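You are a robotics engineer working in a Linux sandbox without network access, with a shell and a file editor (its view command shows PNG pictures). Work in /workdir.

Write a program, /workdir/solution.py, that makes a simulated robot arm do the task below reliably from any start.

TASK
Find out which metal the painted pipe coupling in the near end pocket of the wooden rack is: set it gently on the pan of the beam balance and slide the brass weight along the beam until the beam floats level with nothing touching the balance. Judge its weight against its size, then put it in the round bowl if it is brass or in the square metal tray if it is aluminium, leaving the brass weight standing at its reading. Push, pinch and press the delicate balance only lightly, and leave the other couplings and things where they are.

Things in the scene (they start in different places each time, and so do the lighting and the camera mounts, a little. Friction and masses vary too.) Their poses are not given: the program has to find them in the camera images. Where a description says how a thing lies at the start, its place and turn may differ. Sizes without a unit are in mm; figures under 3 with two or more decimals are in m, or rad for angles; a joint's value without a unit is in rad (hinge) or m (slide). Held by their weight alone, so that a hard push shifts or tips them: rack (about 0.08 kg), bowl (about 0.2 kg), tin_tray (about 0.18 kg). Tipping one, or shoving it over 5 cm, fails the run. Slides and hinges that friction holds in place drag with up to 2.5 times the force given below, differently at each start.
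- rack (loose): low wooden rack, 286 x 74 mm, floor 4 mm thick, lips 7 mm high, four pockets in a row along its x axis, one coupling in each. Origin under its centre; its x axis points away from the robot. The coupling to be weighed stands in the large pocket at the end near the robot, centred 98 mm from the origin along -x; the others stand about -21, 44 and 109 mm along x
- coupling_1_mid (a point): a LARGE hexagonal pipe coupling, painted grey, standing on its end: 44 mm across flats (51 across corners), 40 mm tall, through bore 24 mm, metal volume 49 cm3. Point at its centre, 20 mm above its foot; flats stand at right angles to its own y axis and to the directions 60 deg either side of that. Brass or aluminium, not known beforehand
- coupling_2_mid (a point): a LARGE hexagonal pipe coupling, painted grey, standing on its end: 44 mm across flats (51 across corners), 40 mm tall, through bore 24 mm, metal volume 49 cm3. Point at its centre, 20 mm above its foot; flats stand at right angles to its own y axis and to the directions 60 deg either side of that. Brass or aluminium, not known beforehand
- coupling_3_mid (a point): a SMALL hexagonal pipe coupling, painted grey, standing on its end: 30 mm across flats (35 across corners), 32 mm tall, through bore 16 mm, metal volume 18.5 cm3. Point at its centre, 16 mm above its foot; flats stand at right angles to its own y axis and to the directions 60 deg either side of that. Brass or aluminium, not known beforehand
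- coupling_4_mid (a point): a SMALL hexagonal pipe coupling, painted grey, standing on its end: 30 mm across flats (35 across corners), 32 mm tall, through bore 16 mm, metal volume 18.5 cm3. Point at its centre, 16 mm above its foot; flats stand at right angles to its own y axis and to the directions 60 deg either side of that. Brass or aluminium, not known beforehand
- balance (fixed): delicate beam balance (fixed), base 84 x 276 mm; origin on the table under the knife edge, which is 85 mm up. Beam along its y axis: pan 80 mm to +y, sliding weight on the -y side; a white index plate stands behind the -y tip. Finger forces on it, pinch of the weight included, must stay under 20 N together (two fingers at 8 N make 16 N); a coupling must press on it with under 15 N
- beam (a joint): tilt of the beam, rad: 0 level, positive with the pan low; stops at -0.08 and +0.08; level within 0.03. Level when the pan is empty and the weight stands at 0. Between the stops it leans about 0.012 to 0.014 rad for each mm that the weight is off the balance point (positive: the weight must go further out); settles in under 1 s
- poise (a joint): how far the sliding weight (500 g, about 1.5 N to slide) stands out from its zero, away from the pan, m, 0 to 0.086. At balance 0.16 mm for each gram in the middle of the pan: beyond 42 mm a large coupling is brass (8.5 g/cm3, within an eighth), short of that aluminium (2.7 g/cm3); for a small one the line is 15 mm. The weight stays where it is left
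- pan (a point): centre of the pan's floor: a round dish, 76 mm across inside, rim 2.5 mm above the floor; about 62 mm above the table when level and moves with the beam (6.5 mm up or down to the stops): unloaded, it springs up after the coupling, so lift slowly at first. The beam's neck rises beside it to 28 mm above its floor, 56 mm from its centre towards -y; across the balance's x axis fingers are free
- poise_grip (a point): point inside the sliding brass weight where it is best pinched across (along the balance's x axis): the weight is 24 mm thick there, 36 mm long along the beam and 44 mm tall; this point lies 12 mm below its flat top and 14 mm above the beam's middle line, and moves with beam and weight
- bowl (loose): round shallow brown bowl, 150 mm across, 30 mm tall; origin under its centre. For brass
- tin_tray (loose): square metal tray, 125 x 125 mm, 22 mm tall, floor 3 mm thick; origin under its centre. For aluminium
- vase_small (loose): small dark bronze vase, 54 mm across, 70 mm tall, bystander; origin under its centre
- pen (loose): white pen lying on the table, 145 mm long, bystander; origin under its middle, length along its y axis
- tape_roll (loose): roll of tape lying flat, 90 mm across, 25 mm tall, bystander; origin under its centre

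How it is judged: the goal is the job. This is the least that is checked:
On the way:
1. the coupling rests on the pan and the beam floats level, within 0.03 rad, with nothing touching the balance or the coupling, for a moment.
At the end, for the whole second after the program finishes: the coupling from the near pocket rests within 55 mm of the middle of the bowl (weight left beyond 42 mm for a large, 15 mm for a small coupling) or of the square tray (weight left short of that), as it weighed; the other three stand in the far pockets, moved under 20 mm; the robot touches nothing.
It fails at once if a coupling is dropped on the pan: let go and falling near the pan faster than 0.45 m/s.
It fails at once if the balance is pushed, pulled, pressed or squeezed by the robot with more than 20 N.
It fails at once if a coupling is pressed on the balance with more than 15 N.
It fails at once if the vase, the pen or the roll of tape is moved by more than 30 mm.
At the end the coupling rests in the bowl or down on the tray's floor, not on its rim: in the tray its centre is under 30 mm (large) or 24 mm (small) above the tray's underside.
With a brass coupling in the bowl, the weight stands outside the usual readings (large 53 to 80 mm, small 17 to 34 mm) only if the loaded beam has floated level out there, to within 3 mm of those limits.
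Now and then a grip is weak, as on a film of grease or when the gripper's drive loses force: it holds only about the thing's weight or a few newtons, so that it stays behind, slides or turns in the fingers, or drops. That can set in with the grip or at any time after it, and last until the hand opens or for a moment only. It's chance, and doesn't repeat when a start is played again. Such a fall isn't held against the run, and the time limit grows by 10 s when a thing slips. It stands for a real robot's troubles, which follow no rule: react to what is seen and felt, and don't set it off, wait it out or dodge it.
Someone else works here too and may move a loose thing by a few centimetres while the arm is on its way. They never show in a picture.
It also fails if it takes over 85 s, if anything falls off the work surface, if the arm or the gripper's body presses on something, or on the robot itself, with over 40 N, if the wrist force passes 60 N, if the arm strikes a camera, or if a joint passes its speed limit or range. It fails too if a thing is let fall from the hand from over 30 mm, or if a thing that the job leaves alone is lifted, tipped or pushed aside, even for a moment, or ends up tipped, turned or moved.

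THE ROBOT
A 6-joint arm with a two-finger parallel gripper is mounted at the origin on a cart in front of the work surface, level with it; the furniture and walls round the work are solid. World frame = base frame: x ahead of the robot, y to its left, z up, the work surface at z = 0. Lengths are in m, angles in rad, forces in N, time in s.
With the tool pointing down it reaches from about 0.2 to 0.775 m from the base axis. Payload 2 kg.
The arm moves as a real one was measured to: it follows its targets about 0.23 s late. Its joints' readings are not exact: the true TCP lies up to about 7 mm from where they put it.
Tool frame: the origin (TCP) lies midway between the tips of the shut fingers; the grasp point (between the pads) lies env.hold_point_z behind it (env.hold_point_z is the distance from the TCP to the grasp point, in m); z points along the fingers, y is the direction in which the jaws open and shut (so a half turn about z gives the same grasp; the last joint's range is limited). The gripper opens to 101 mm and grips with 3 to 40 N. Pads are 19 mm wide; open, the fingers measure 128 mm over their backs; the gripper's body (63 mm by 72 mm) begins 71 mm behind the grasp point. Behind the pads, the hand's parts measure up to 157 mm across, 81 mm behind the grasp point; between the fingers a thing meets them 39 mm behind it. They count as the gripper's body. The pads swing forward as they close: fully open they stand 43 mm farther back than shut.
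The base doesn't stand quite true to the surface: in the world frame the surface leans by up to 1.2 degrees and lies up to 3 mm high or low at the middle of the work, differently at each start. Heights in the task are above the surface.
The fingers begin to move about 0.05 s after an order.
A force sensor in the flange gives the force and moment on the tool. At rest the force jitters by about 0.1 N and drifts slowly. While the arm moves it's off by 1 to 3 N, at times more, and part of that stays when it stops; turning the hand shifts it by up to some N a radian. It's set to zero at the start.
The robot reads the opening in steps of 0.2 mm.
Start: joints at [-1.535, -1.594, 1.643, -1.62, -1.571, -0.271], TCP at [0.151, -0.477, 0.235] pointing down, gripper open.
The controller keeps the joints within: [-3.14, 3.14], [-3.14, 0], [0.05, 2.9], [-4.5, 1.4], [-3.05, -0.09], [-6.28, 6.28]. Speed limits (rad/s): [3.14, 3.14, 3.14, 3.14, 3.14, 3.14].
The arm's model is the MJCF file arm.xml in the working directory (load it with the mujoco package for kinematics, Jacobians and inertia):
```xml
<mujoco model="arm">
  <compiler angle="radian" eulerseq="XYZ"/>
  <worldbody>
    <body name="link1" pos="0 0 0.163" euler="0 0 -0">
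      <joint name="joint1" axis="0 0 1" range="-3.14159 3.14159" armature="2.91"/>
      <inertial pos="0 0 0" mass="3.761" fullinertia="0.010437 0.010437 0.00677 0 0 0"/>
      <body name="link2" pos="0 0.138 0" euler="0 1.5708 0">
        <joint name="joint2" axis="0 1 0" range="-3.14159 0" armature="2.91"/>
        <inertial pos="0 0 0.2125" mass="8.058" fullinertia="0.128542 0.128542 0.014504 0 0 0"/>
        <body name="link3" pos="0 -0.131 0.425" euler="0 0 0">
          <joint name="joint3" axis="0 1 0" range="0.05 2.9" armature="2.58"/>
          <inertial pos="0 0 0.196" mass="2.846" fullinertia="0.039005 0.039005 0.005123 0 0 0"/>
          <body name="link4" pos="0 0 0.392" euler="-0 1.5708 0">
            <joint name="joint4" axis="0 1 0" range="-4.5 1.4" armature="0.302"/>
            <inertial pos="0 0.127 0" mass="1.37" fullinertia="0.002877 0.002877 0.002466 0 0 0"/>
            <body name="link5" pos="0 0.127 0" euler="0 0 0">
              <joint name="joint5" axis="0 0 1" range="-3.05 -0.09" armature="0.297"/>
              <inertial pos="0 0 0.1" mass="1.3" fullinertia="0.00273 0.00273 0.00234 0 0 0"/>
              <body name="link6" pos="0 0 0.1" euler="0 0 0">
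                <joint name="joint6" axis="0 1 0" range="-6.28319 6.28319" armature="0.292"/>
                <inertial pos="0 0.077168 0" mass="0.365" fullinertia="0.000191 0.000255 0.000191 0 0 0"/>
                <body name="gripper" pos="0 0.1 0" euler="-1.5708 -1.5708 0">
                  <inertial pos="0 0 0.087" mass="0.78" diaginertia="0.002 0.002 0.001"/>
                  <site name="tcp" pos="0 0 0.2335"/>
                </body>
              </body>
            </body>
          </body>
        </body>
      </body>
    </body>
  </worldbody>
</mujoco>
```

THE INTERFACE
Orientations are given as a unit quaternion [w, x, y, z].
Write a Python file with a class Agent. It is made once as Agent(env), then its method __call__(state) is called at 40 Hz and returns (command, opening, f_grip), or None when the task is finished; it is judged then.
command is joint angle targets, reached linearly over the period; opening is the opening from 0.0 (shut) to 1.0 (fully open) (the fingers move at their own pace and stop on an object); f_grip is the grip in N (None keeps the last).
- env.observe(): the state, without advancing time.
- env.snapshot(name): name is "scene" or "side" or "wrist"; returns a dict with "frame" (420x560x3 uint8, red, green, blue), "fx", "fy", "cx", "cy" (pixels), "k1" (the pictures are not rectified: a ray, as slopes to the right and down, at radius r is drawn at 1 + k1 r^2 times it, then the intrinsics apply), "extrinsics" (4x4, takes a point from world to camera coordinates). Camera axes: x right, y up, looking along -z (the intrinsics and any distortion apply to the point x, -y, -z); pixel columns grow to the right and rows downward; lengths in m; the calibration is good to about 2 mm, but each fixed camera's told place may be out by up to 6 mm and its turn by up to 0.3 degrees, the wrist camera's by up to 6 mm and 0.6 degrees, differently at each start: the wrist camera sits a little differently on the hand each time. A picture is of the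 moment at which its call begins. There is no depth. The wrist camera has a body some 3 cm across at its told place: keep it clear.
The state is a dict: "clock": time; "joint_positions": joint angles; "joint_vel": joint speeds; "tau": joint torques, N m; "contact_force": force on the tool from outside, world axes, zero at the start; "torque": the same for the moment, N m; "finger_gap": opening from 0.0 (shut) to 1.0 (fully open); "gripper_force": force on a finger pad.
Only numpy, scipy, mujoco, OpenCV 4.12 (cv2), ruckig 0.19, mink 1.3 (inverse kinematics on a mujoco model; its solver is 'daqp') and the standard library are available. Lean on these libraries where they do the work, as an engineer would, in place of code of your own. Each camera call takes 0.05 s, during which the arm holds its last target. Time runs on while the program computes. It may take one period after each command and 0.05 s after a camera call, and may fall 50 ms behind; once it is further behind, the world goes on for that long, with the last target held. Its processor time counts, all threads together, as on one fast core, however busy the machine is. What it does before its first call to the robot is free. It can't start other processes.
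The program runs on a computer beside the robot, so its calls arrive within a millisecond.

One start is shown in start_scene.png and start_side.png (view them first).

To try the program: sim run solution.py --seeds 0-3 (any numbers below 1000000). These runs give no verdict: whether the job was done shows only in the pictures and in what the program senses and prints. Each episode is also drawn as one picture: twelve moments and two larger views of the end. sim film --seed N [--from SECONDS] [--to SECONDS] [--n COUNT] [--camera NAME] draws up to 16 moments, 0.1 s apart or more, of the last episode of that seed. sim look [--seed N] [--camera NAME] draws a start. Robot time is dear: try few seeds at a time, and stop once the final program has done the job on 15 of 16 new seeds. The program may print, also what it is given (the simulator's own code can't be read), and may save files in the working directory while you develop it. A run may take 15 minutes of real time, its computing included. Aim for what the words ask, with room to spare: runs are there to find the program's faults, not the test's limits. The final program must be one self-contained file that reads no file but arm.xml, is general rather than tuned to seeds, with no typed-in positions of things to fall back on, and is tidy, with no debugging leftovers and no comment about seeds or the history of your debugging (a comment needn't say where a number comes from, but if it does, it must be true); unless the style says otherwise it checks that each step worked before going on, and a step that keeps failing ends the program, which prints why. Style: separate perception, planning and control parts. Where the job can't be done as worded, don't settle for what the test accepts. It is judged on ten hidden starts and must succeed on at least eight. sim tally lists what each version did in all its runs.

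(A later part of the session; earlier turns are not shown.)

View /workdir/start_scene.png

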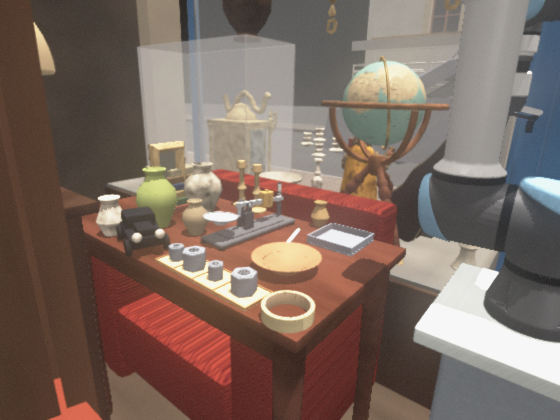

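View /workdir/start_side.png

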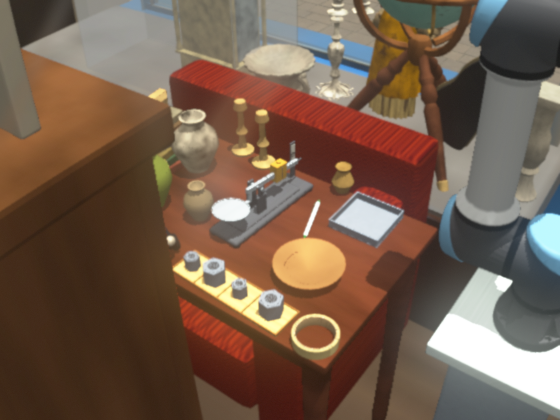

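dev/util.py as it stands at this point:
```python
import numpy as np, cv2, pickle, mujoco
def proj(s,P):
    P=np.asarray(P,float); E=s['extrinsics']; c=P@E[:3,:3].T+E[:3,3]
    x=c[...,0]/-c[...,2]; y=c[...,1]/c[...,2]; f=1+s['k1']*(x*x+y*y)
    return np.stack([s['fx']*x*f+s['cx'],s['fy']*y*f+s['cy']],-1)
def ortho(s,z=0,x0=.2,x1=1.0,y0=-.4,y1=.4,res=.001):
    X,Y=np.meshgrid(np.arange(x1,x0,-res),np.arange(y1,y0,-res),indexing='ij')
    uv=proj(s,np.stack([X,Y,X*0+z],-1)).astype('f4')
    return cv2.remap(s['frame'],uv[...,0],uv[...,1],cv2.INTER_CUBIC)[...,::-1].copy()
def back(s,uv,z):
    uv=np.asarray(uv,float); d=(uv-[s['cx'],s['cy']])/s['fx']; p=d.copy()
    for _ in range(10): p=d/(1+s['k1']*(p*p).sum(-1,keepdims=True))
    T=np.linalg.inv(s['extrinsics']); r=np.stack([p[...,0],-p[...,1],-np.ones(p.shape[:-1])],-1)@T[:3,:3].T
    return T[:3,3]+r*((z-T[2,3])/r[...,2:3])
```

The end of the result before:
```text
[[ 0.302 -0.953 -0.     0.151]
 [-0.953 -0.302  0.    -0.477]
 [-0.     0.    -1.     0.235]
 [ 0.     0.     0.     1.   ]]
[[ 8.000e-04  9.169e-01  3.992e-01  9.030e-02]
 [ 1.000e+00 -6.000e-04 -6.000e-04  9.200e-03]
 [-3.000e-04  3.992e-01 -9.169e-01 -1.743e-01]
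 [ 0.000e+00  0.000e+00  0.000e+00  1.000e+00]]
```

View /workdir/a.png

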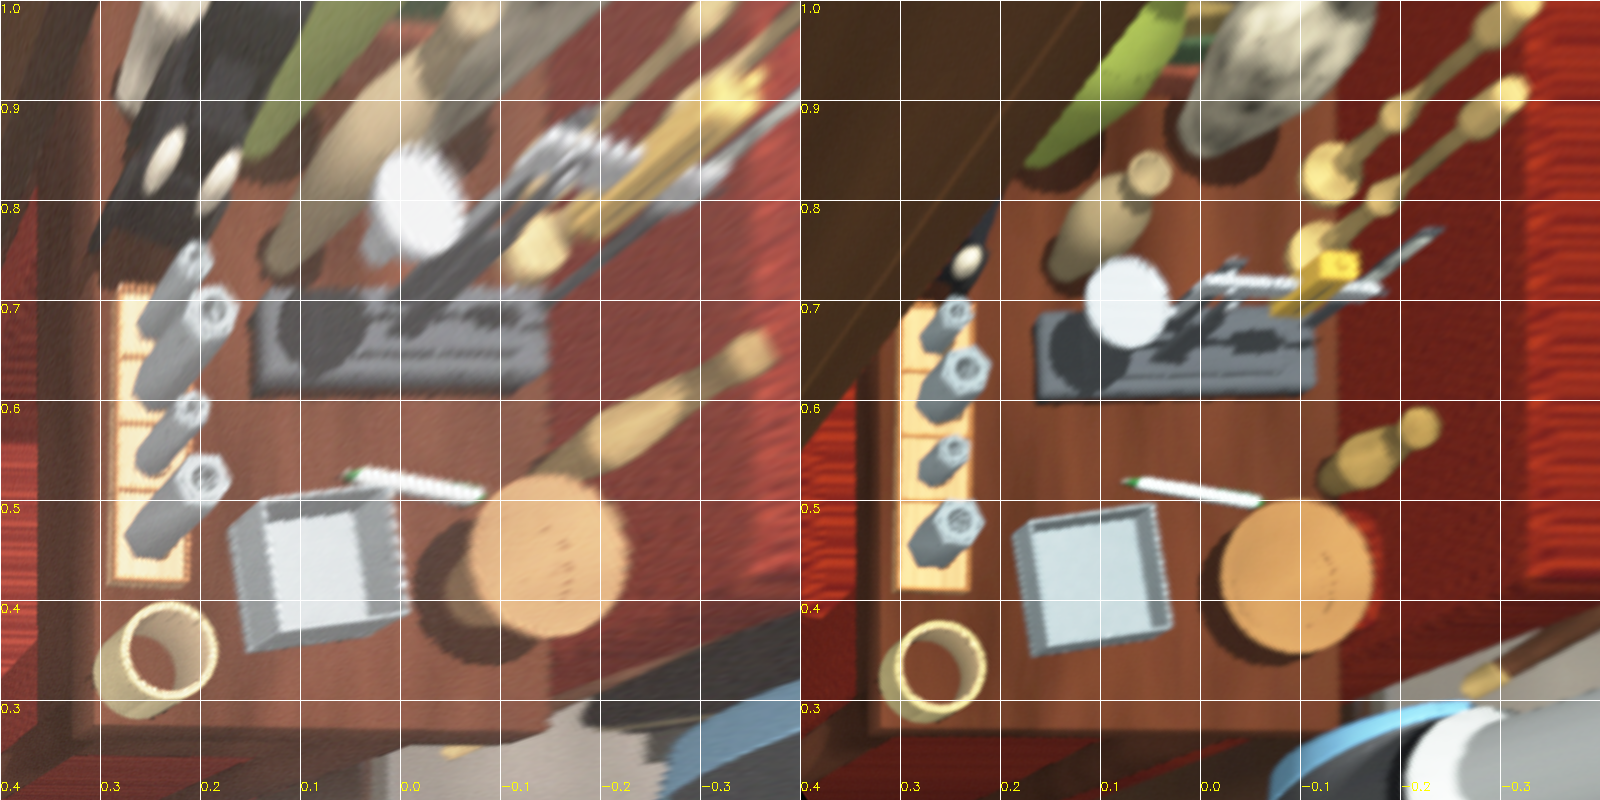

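```bash
cd /workdir; cat > dev/base.py <<'E'
import numpy as np, pickle, mujoco, mink, ruckig, time
from scipy.spatial.transform import Rotation
DT=.025
class Arm:
    def __init__(s,env):
        s.env=env
        s.model=mujoco.MjModel.from_xml_path('arm.xml'); s.cfg=mink.Configuration(s.model); s.fkc=mink.Configuration(s.model)
        s.task=mink.FrameTask('tcp','site',1.,1.)
        s.state=env.observe(); s.q=s.state['joint_positions'].copy(); s.open=1.; s.f=10.
        T=s.fk(s.q); s.pose=np.r_[T[:3,3],np.arctan2(T[1,0],T[0,0]),0.]
    def fk(s,q):
        s.fkc.update(q); return s.fkc.get_transform_frame_to_world('tcp','site').as_matrix()
    def ik(s,p):
        R=Rotation.from_euler('ZYX',[p[3],p[4],np.pi]).as_matrix()
        s.task.set_target(mink.SE3.from_rotation_and_translation(mink.SO3.from_matrix(R),p[:3]))
        s.cfg.update(s.q)
        for _ in range(2): s.cfg.integrate_inplace(mink.solve_ik(s.cfg,[s.task],1.,'daqp',1e-8,limits=[]),1.)
        return s.cfg.q
    def tick(s):
        s.state=yield (s.q,s.open,s.f)
    def wait(s,t):
        for _ in range(round(t/DT)): yield from s.tick()
    def move(s,p,v=.4,a=1.):
        i=ruckig.InputParameter(5); i.current_position=list(s.pose); i.target_position=list(p)
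        i.max_velocity=[v]*3+[2,1]; i.max_acceleration=[a]*3+[5,3]; i.max_jerk=[8*a]*3+[30,20]; i.synchronization=ruckig.Synchronization.Phase
        tr=ruckig.Trajectory(5); ruckig.Ruckig(5).calculate(i,tr)
        for t in np.arange(DT,tr.duration+DT,DT):
            s.pose=np.array(tr.at_time(min(t,tr.duration))[0]); s.q=s.ik(s.pose); yield from s.tick()
class Base:
    def __init__(s,env):
        s.env=env; s.arm=Arm(env); s.shots=[]; s.log=[]; s.g=s.run(); s.started=False
    def shot(s,n='wrist'):
        st=s.env.observe(); d=s.env.snapshot(n); d['tcp']=s.arm.fk(st['joint_positions']); d['state']=st; d['name']=n; s.shots.append(d); return d
    def __call__(s,st):
        s.log.append((st,s.arm.q.copy(),s.arm.pose.copy()))
        try:
            r=s.g.send(st if s.started else None); s.started=True; return r
        except StopIteration:
            pickle.dump((s.shots,s.log),open('data/%s_%d.pkl'%(s.tag,time.time()),'wb')); return None
E
cat dev/base.py > dev/e1.py; cat >> dev/e1.py <<'E'
class Agent(Base):
    tag='e1'
    def run(s):
        a=s.arm; H=np.pi/2
        s.shot('scene'); s.shot('side')
        yield from a.move([.35,-.25,.3,-H,0])
        for p in [[.5,0.05,.32,-H,0],[.55,.05,.32,0,0],[.47,.26,.12,0,0],[.47,.2,.12,-H,0],[.47,.2,.25,-H,0],[.65,0.,.25,-H,0],[.65,-.05,.17,-H,0],[.6,-.05,.19,-2*H,0],[.6,.02,.25,-2*H,0],[.58,-.05,.19,-2*H,-.4],[.65,0,.25,-3*H,0],[.65,-.06,.18,-3*H,0],[.65,.08,.16,-3*H,0]]:
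            yield from a.move(p); yield from a.wait(.6); d=s.shot()
            print(p,(np.linalg.inv(d['tcp'])@np.linalg.inv(d['extrinsics']))[:3,3].round(4),(d['tcp'][:3,3]-p[:3]).round(4),a.state['contact_force'].round(2))
        yield from a.move([.65,.08,.25,-3*H,0])
        for o in (.6,.3,0):
            a.open=o; yield from a.wait(1); s.shot()
E
sim run dev/e1.py --seeds 0; cd dev; cat >> util.py <<'E'
import glob
def load(tag,k=-1): return pickle.load(open(sorted(glob.glob(f'/workdir/data/{tag}_*.pkl'))[k],'rb'))
def sheet(ims,n=3,out='/workdir/a.png'):
    ims=list(ims); ims+= [ims[0]*0]*(-len(ims)%n)
    cv2.imwrite(out,np.vstack([np.hstack(ims[i:i+n]) for i in range(0,len(ims),n)]))
E
python -c "
from util import *
S,L=load('e1'); sheet([s['frame'][...,::-1] for s in S[2:11]]); sheet([s['frame'][...,::-1] for s in S[11:]],out='../b.png')"
```

View /workdir/a.png

View /workdir/b.png

```text
seed 0: ran (28.47 s)
  peaks (forces smoothed over 0.04 s; joint_speed as a share of its limit): {'wrist_N': 1.47, 'joint_speed': 0.66}
  printed:
    [0.5, 0.05, 0.32, -1.5707963267948966, 0] [ 0.0903  0.0092 -0.1743] [-0.0001 -0.0001 -0.    ] [ 2.47 -0.74 -0.57]
    [0.55, 0.05, 0.32, 0, 0] [ 0.0903  0.0092 -0.1743] [-0.  0. -0.] [-8.99 -3.81 -0.68]
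    [0.47, 0.26, 0.12, 0, 0] [ 0.0903  0.0092 -0.1743] [ 0.0001 -0.0001  0.0001] [-8.68 -3.38  0.01]
    [0.47, 0.2, 0.12, -1.5707963267948966, 0] [ 0.0903  0.0092 -0.1743] [-0.  0. -0.] [ 1.92 -0.22 -0.47]
    [0.47, 0.2, 0.25, -1.5707963267948966, 0] [ 0.0903  0.0092 -0.1743] [ 0.      0.     -0.0001] [ 2.2  -0.76 -0.53]
    [0.65, 0.0, 0.25, -1.5707963267948966, 0] [ 0.0903  0.0092 -0.1743] [-0.0001  0.0001  0.    ] [ 2.14 -0.48 -0.87]
    [0.65, -0.05, 0.17, -1.5707963267948966, 0] [ 0.0903  0.0092 -0.1743] [0.     0.     0.0001] [ 1.38 -0.6   0.05]
    [0.6, -0.05, 0.19, -3.141592653589793, 0] [ 0.0903  0.0092 -0.1743] [ 0.  0. -0.] [  5.19 -11.17  -0.29]
    [0.6, 0.02, 0.25, -3.141592653589793, 0] [ 0.0903  0.0092 -0.1743] [ 0.     -0.0001 -0.0001] [  5.12 -10.75  -0.95]
    [0.58, -0.05, 0.19, -3.141592653589793, -0.4] [ 0.0903  0.0092 -0.1743] [0.     0.0001 0.    ] [  4.62 -11.02  -2.7 ]
    [0.65, 0, 0.25, -4.71238898038469, 0] [ 0.0903  0.0092 -0.1743] [-0. -0. -0.] [ -5.4  -13.97  -0.5 ]
    [0.65, -0.06, 0.18, -4.71238898038469, 0] [ 0.0903  0.0092 -0.1743] [-0.      0.0001  0.0001] [ -5.1  -13.54  -0.93]
    [0.65, 0.08, 0.16, -4.71238898038469, 0] [ 0.0903  0.0092 -0.1743] [-0.     -0.0001  0.    ] [ -5.65 -14.42  -0.03]
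seed 0 drawn, picture: /workdir/pics/film_2_0.png
1 run
```

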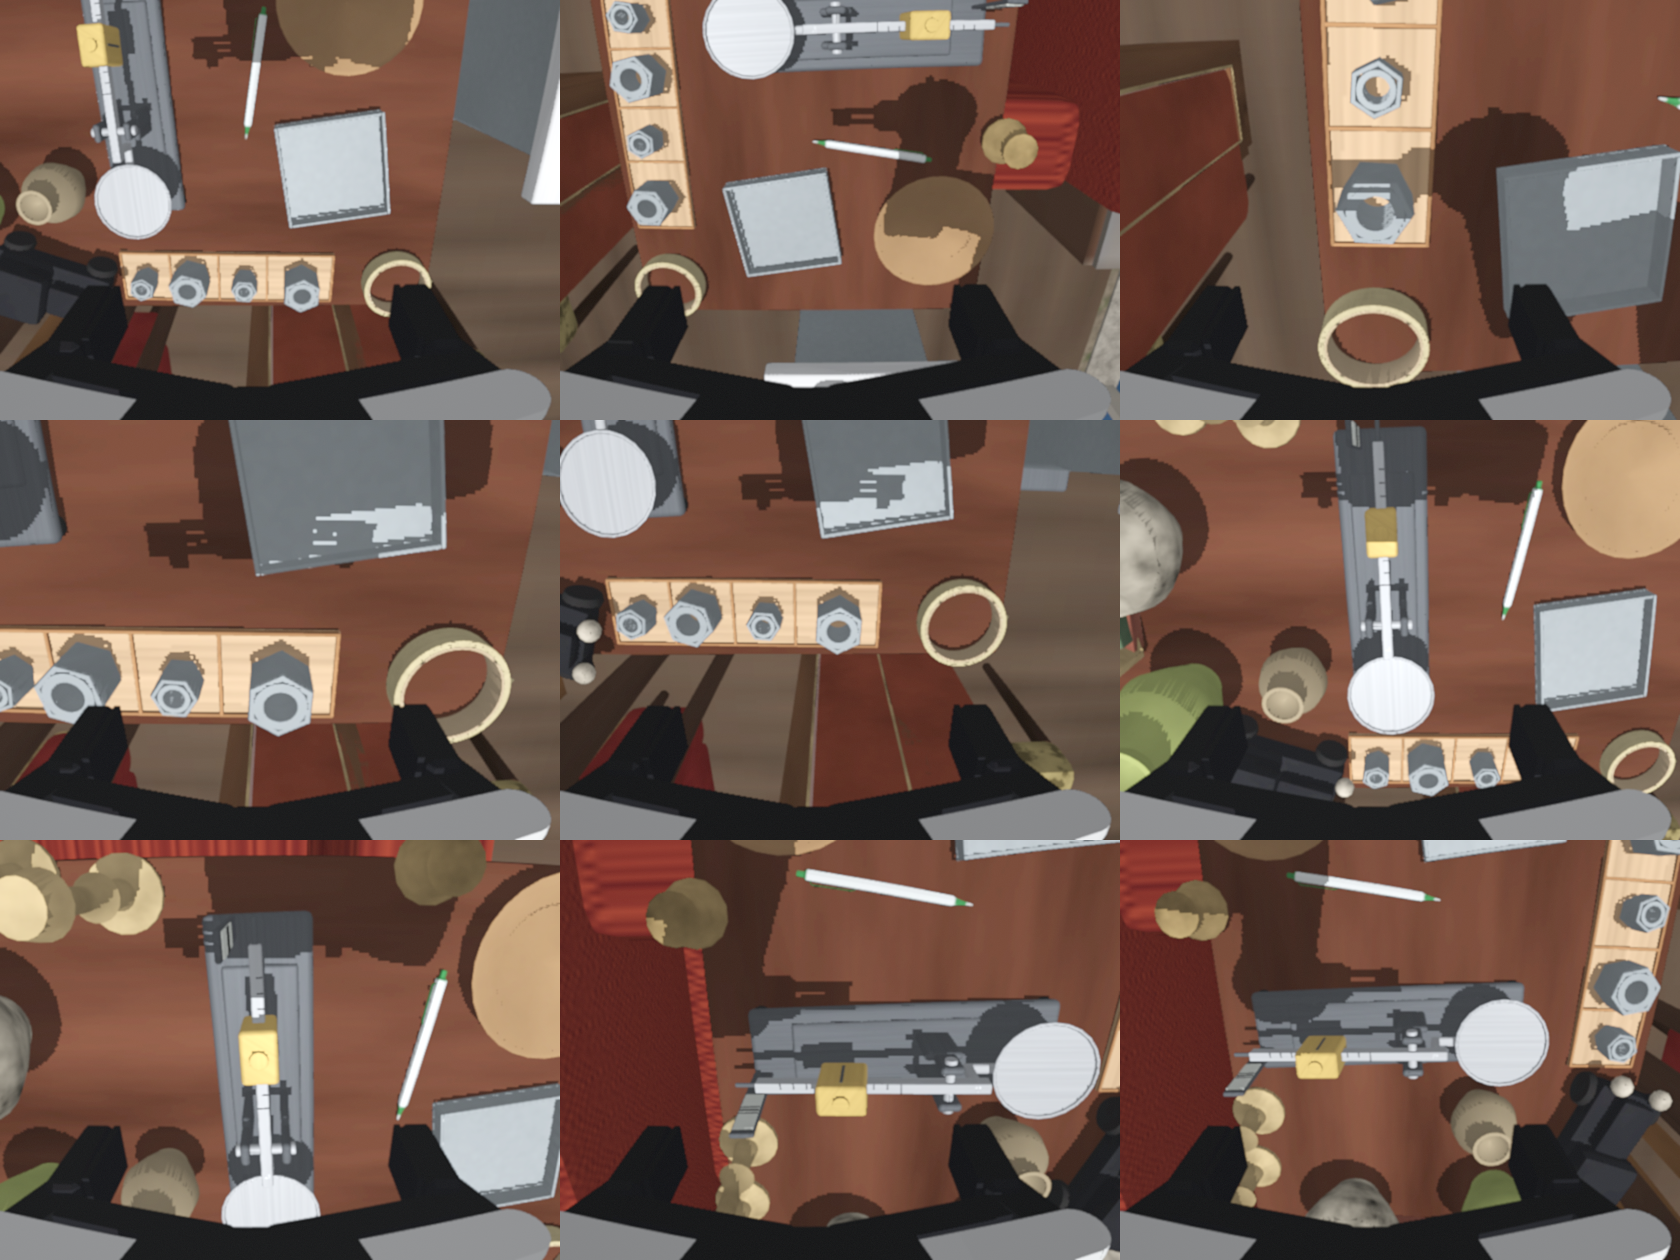

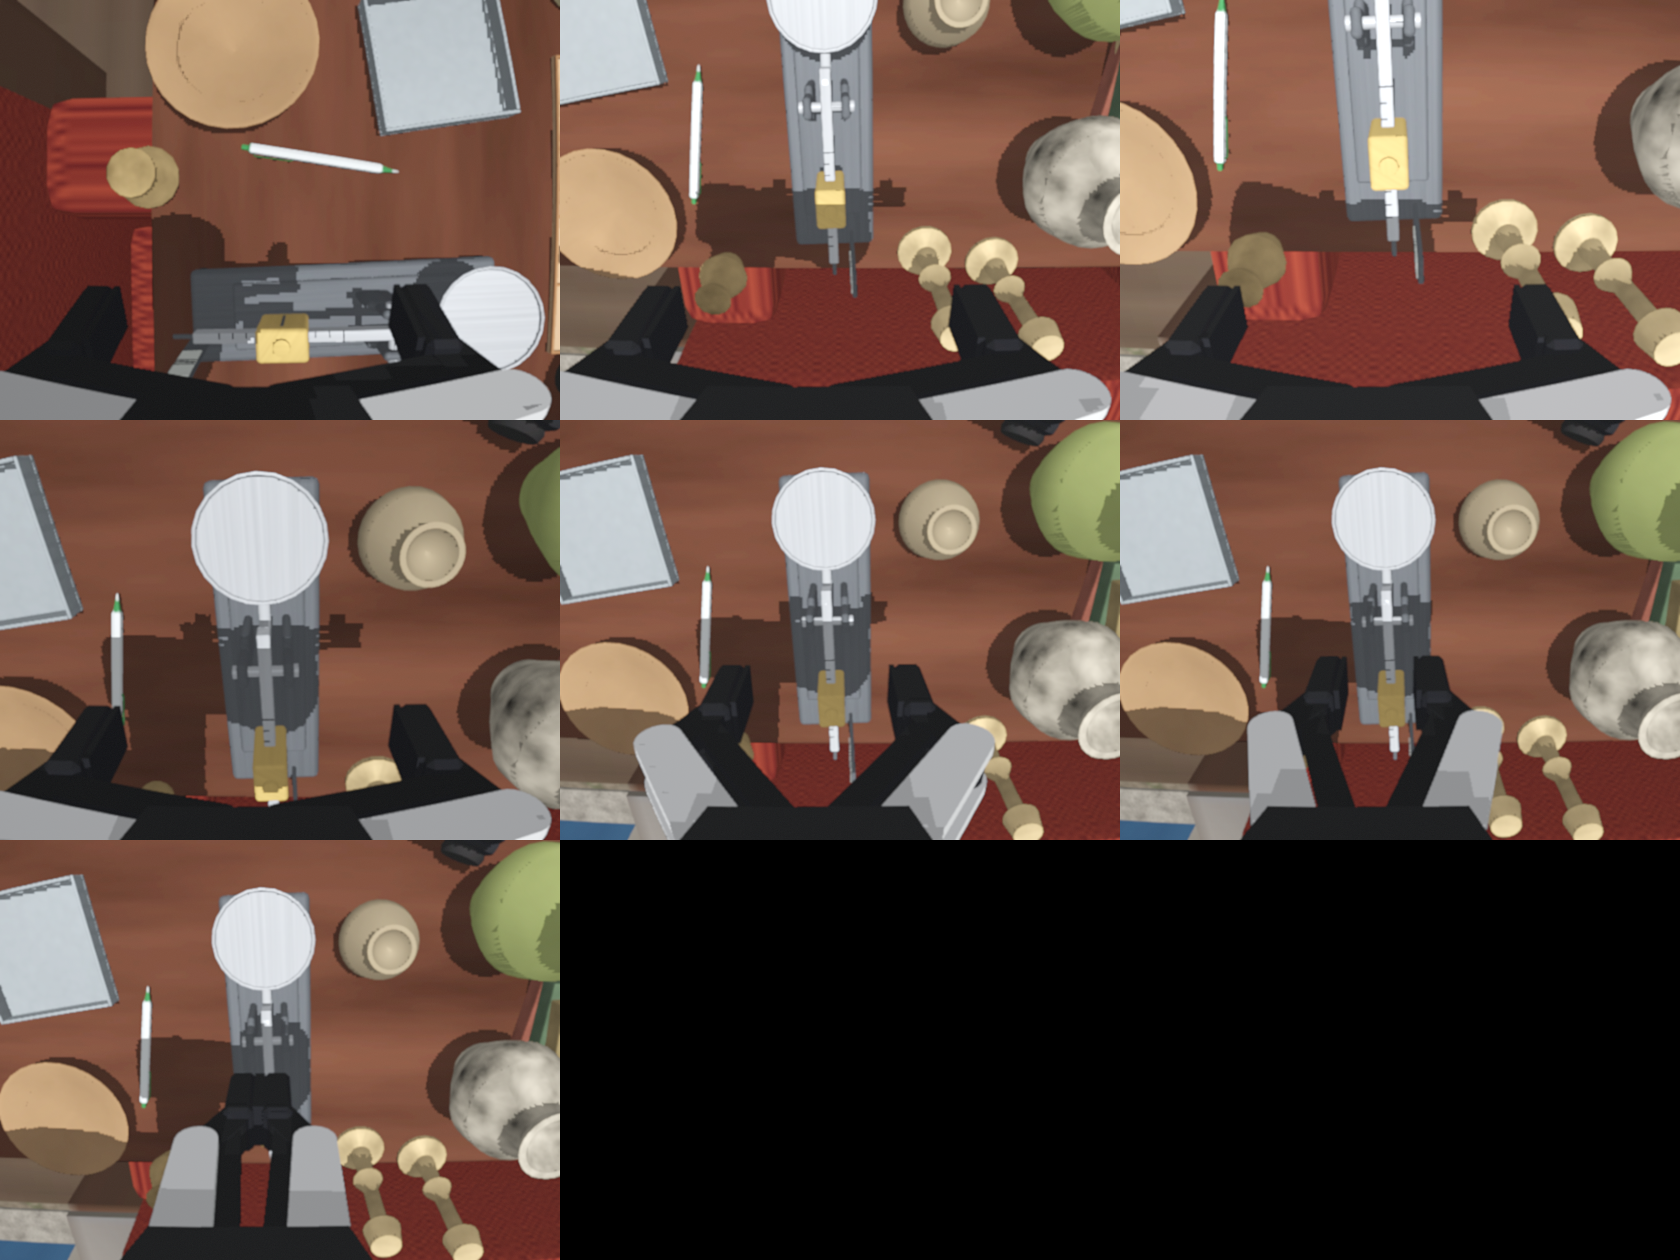

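```bash
cd /workdir/dev; python -c "
from util import *
S,L=load('e1')
def z(i,x,y,w,h,k): return cv2.resize(S[i]['frame'][y:y+h,x:x+w,::-1],None,fx=k,fy=k,interpolation=cv2.INTER_CUBIC)
sheet([z(9,150,140,400,170,4),z(11,150,230,400,170,4)],1)
sheet([z(8,190,50,140,350,4),z(13,200,0,140,350,4),z(14,190,40,140,350,4)],3,'../b.png')
sheet([z(4,180,40,150,220,4),z(5,210,180,150,220,4),z(18,190,200,150,220,4)],3,'../c.png')
"
```

View /workdir/a.png

View /workdir/b.png

View /workdir/c.png

View /workdir/pics/film_2_0.png

```text
Traceback (most recent call last):
  File "<string>", line 7, in <module>
    sheet([z(4,180,40,150,220,4),z(5,210,180,150,220,4),z(18,190,200,150,220,4)],3,'../c.png')
                                                        ~^^^^^^^^^^^^^^^^^^^^^^
  File "<string>", line 4, in z
    def z(i,x,y,w,h,k): return cv2.resize(S[i]['frame'][y:y+h,x:x+w,::-1],None,fx=k,fy=k,interpolation=cv2.INTER_CUBIC)
                                          ~^^^
IndexError: list index out of range
```

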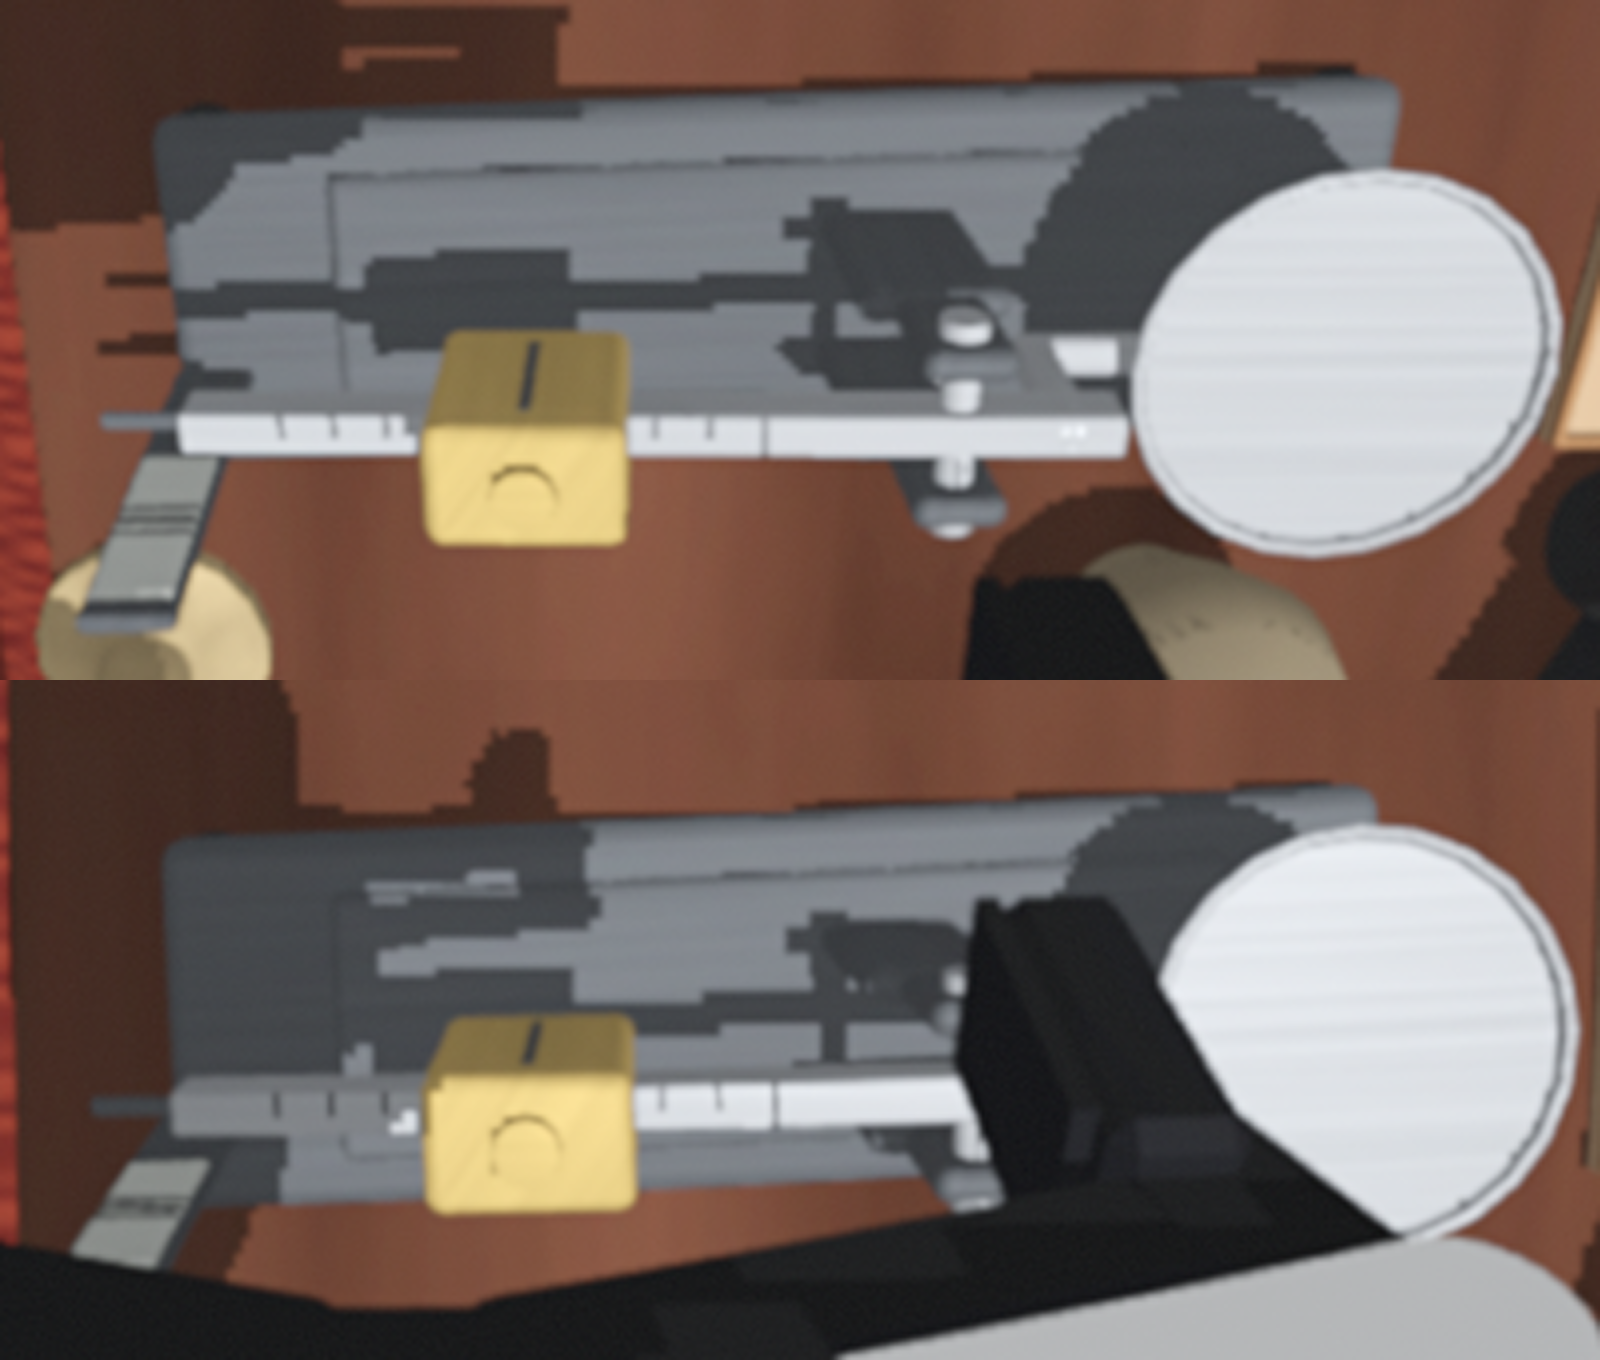

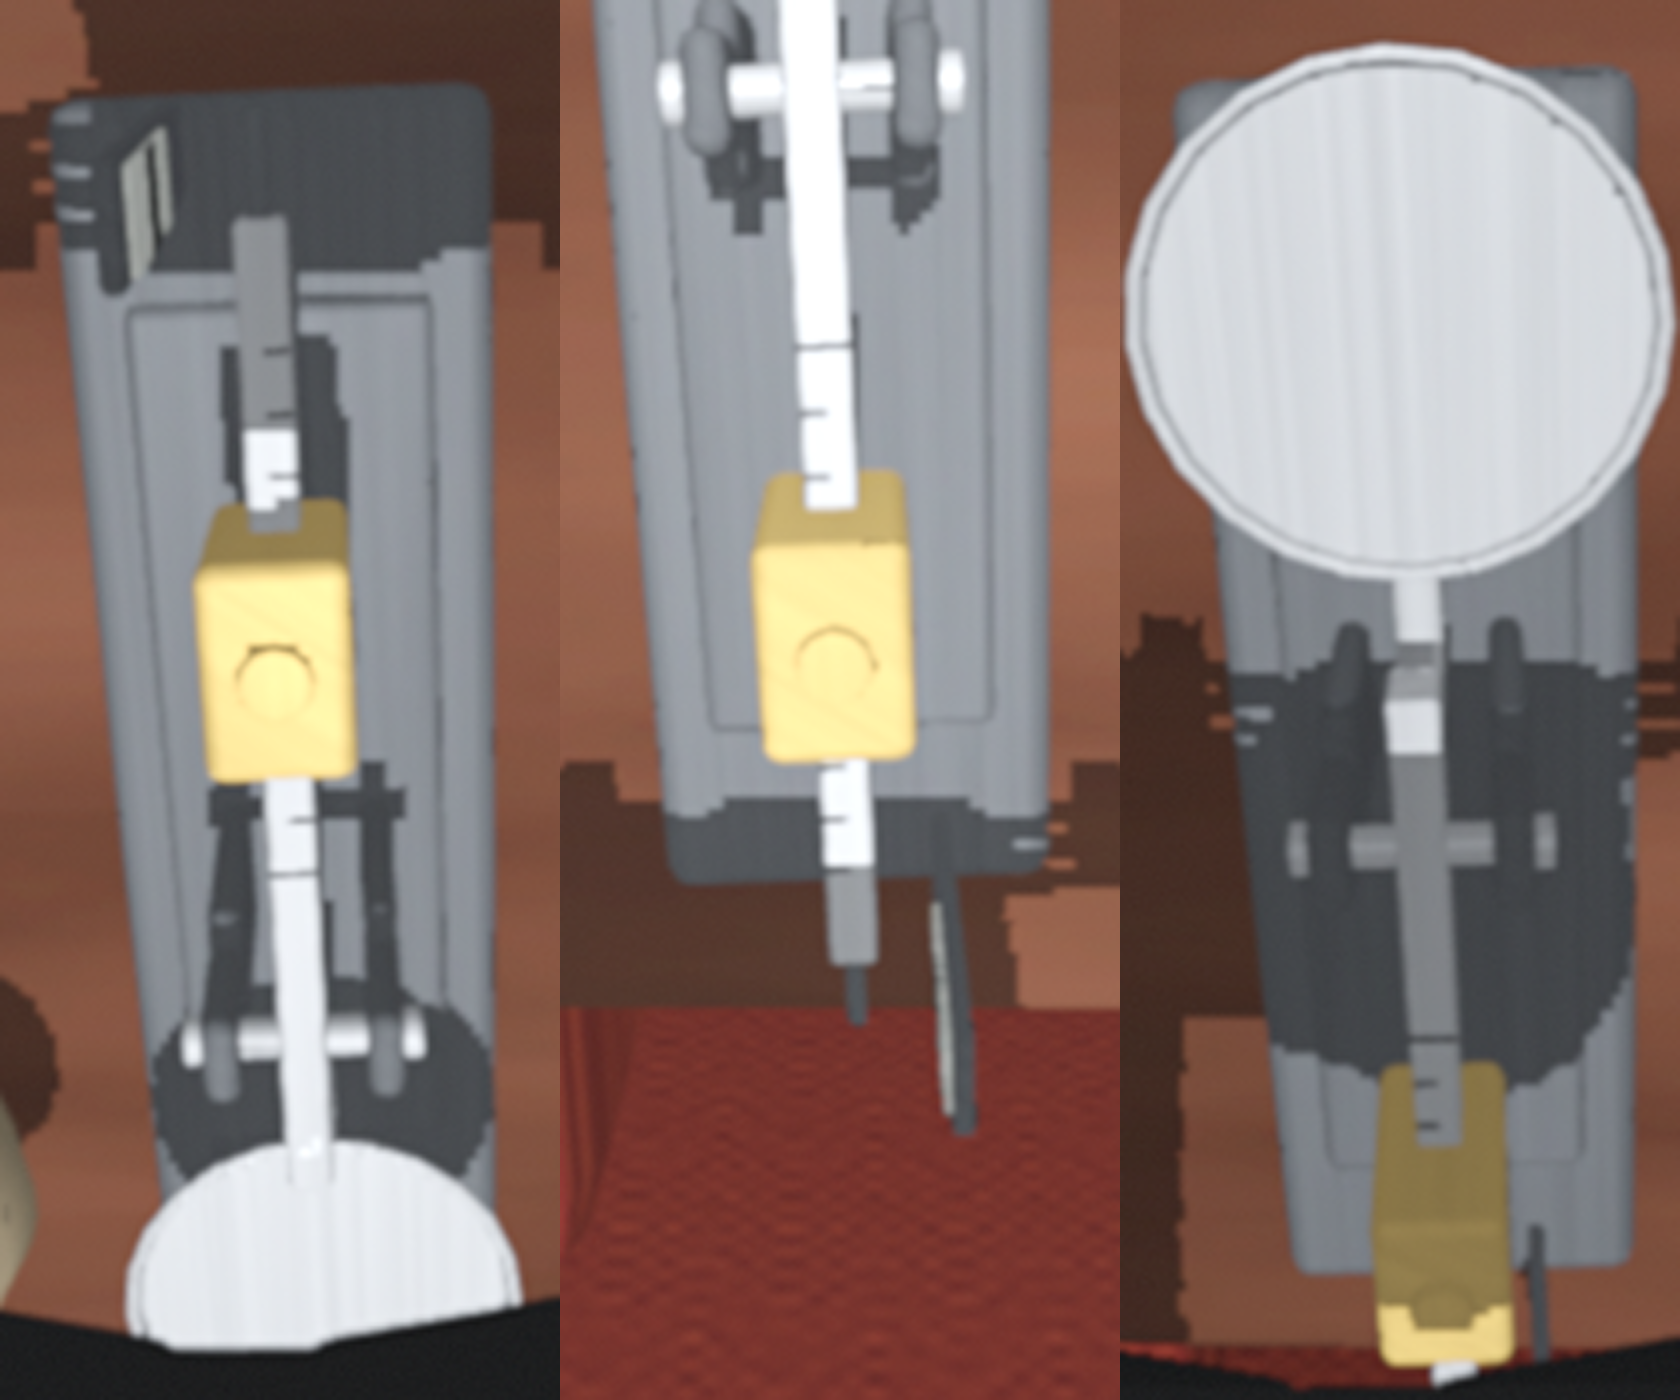

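```text
The path /workdir/c.png does not exist. Please provide a valid path.
```

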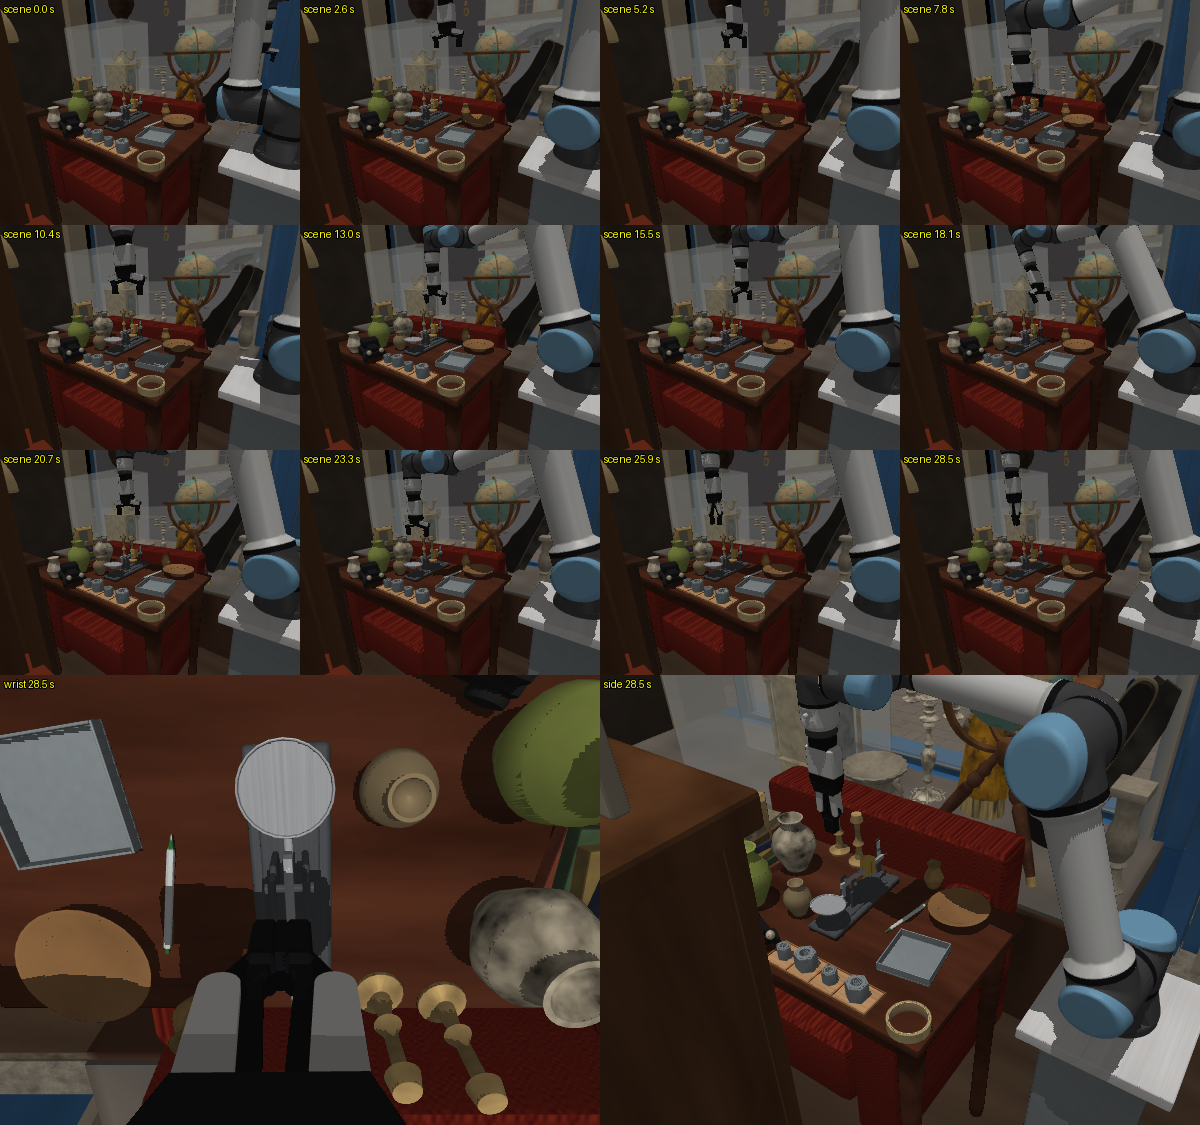

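```bash
cd /workdir/dev; python -c "
from util import *
S,L=load('e1')
def z(i,x,y,w,h,k,g=1): return (255*(cv2.resize(S[i]['frame'][y:y+h,x:x+w,::-1],None,fx=k,fy=k,interpolation=cv2.INTER_CUBIC)/255)**g).astype('u1')
sheet([z(12,40,260,130,110,6,.5),z(12,360,260,130,110,6,.5),z(15,120,220,130,110,6,.5),z(17,200,220,130,110,6,.5)],2)
sheet([z(4,180,40,150,220,4),z(5,210,180,150,220,4),z(5,70,180,150,220,4)],3,'../c.png')
for s in S[14:]: print(s['state']['finger_gap'])
g=np.array([(l[0]['clock'],l[0]['finger_gap']) for l in L[-125:]]); print(g[::3].round(3).tolist())
"
```

View /workdir/a.png

View /workdir/c.png

```text
0.9995039682539683
0.5997023809523809
0.29985119047619047
-0.0
[[23.925, 1.0], [24.0, 1.0], [24.075, 1.0], [24.15, 0.958], [24.225, 0.895], [24.3, 0.813], [24.375, 0.713], [24.45, 0.607], [24.525, 0.6], [24.6, 0.6], [24.675, 0.6], [24.75, 0.6], [24.825, 0.6], [24.9, 0.6], [24.975, 0.6], [25.1, 0.6], [25.175, 0.55], [25.25, 0.455], [25.325, 0.361], [25.4, 0.301], [25.475, 0.3], [25.55, 0.3], [25.625, 0.3], [25.7, 0.3], [25.775, 0.3], [25.85, 0.3], [25.925, 0.3], [26.0, 0.3], [26.075, 0.3], [26.2, 0.28], [26.275, 0.188], [26.35, 0.092], [26.425, 0.006], [26.5, 0.0], [26.575, -0.0], [26.65, -0.0], [26.725, -0.0], [26.8, -0.0], [26.875, -0.0], [26.95, -0.0], [27.025, -0.0], [27.1, -0.0]]
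```

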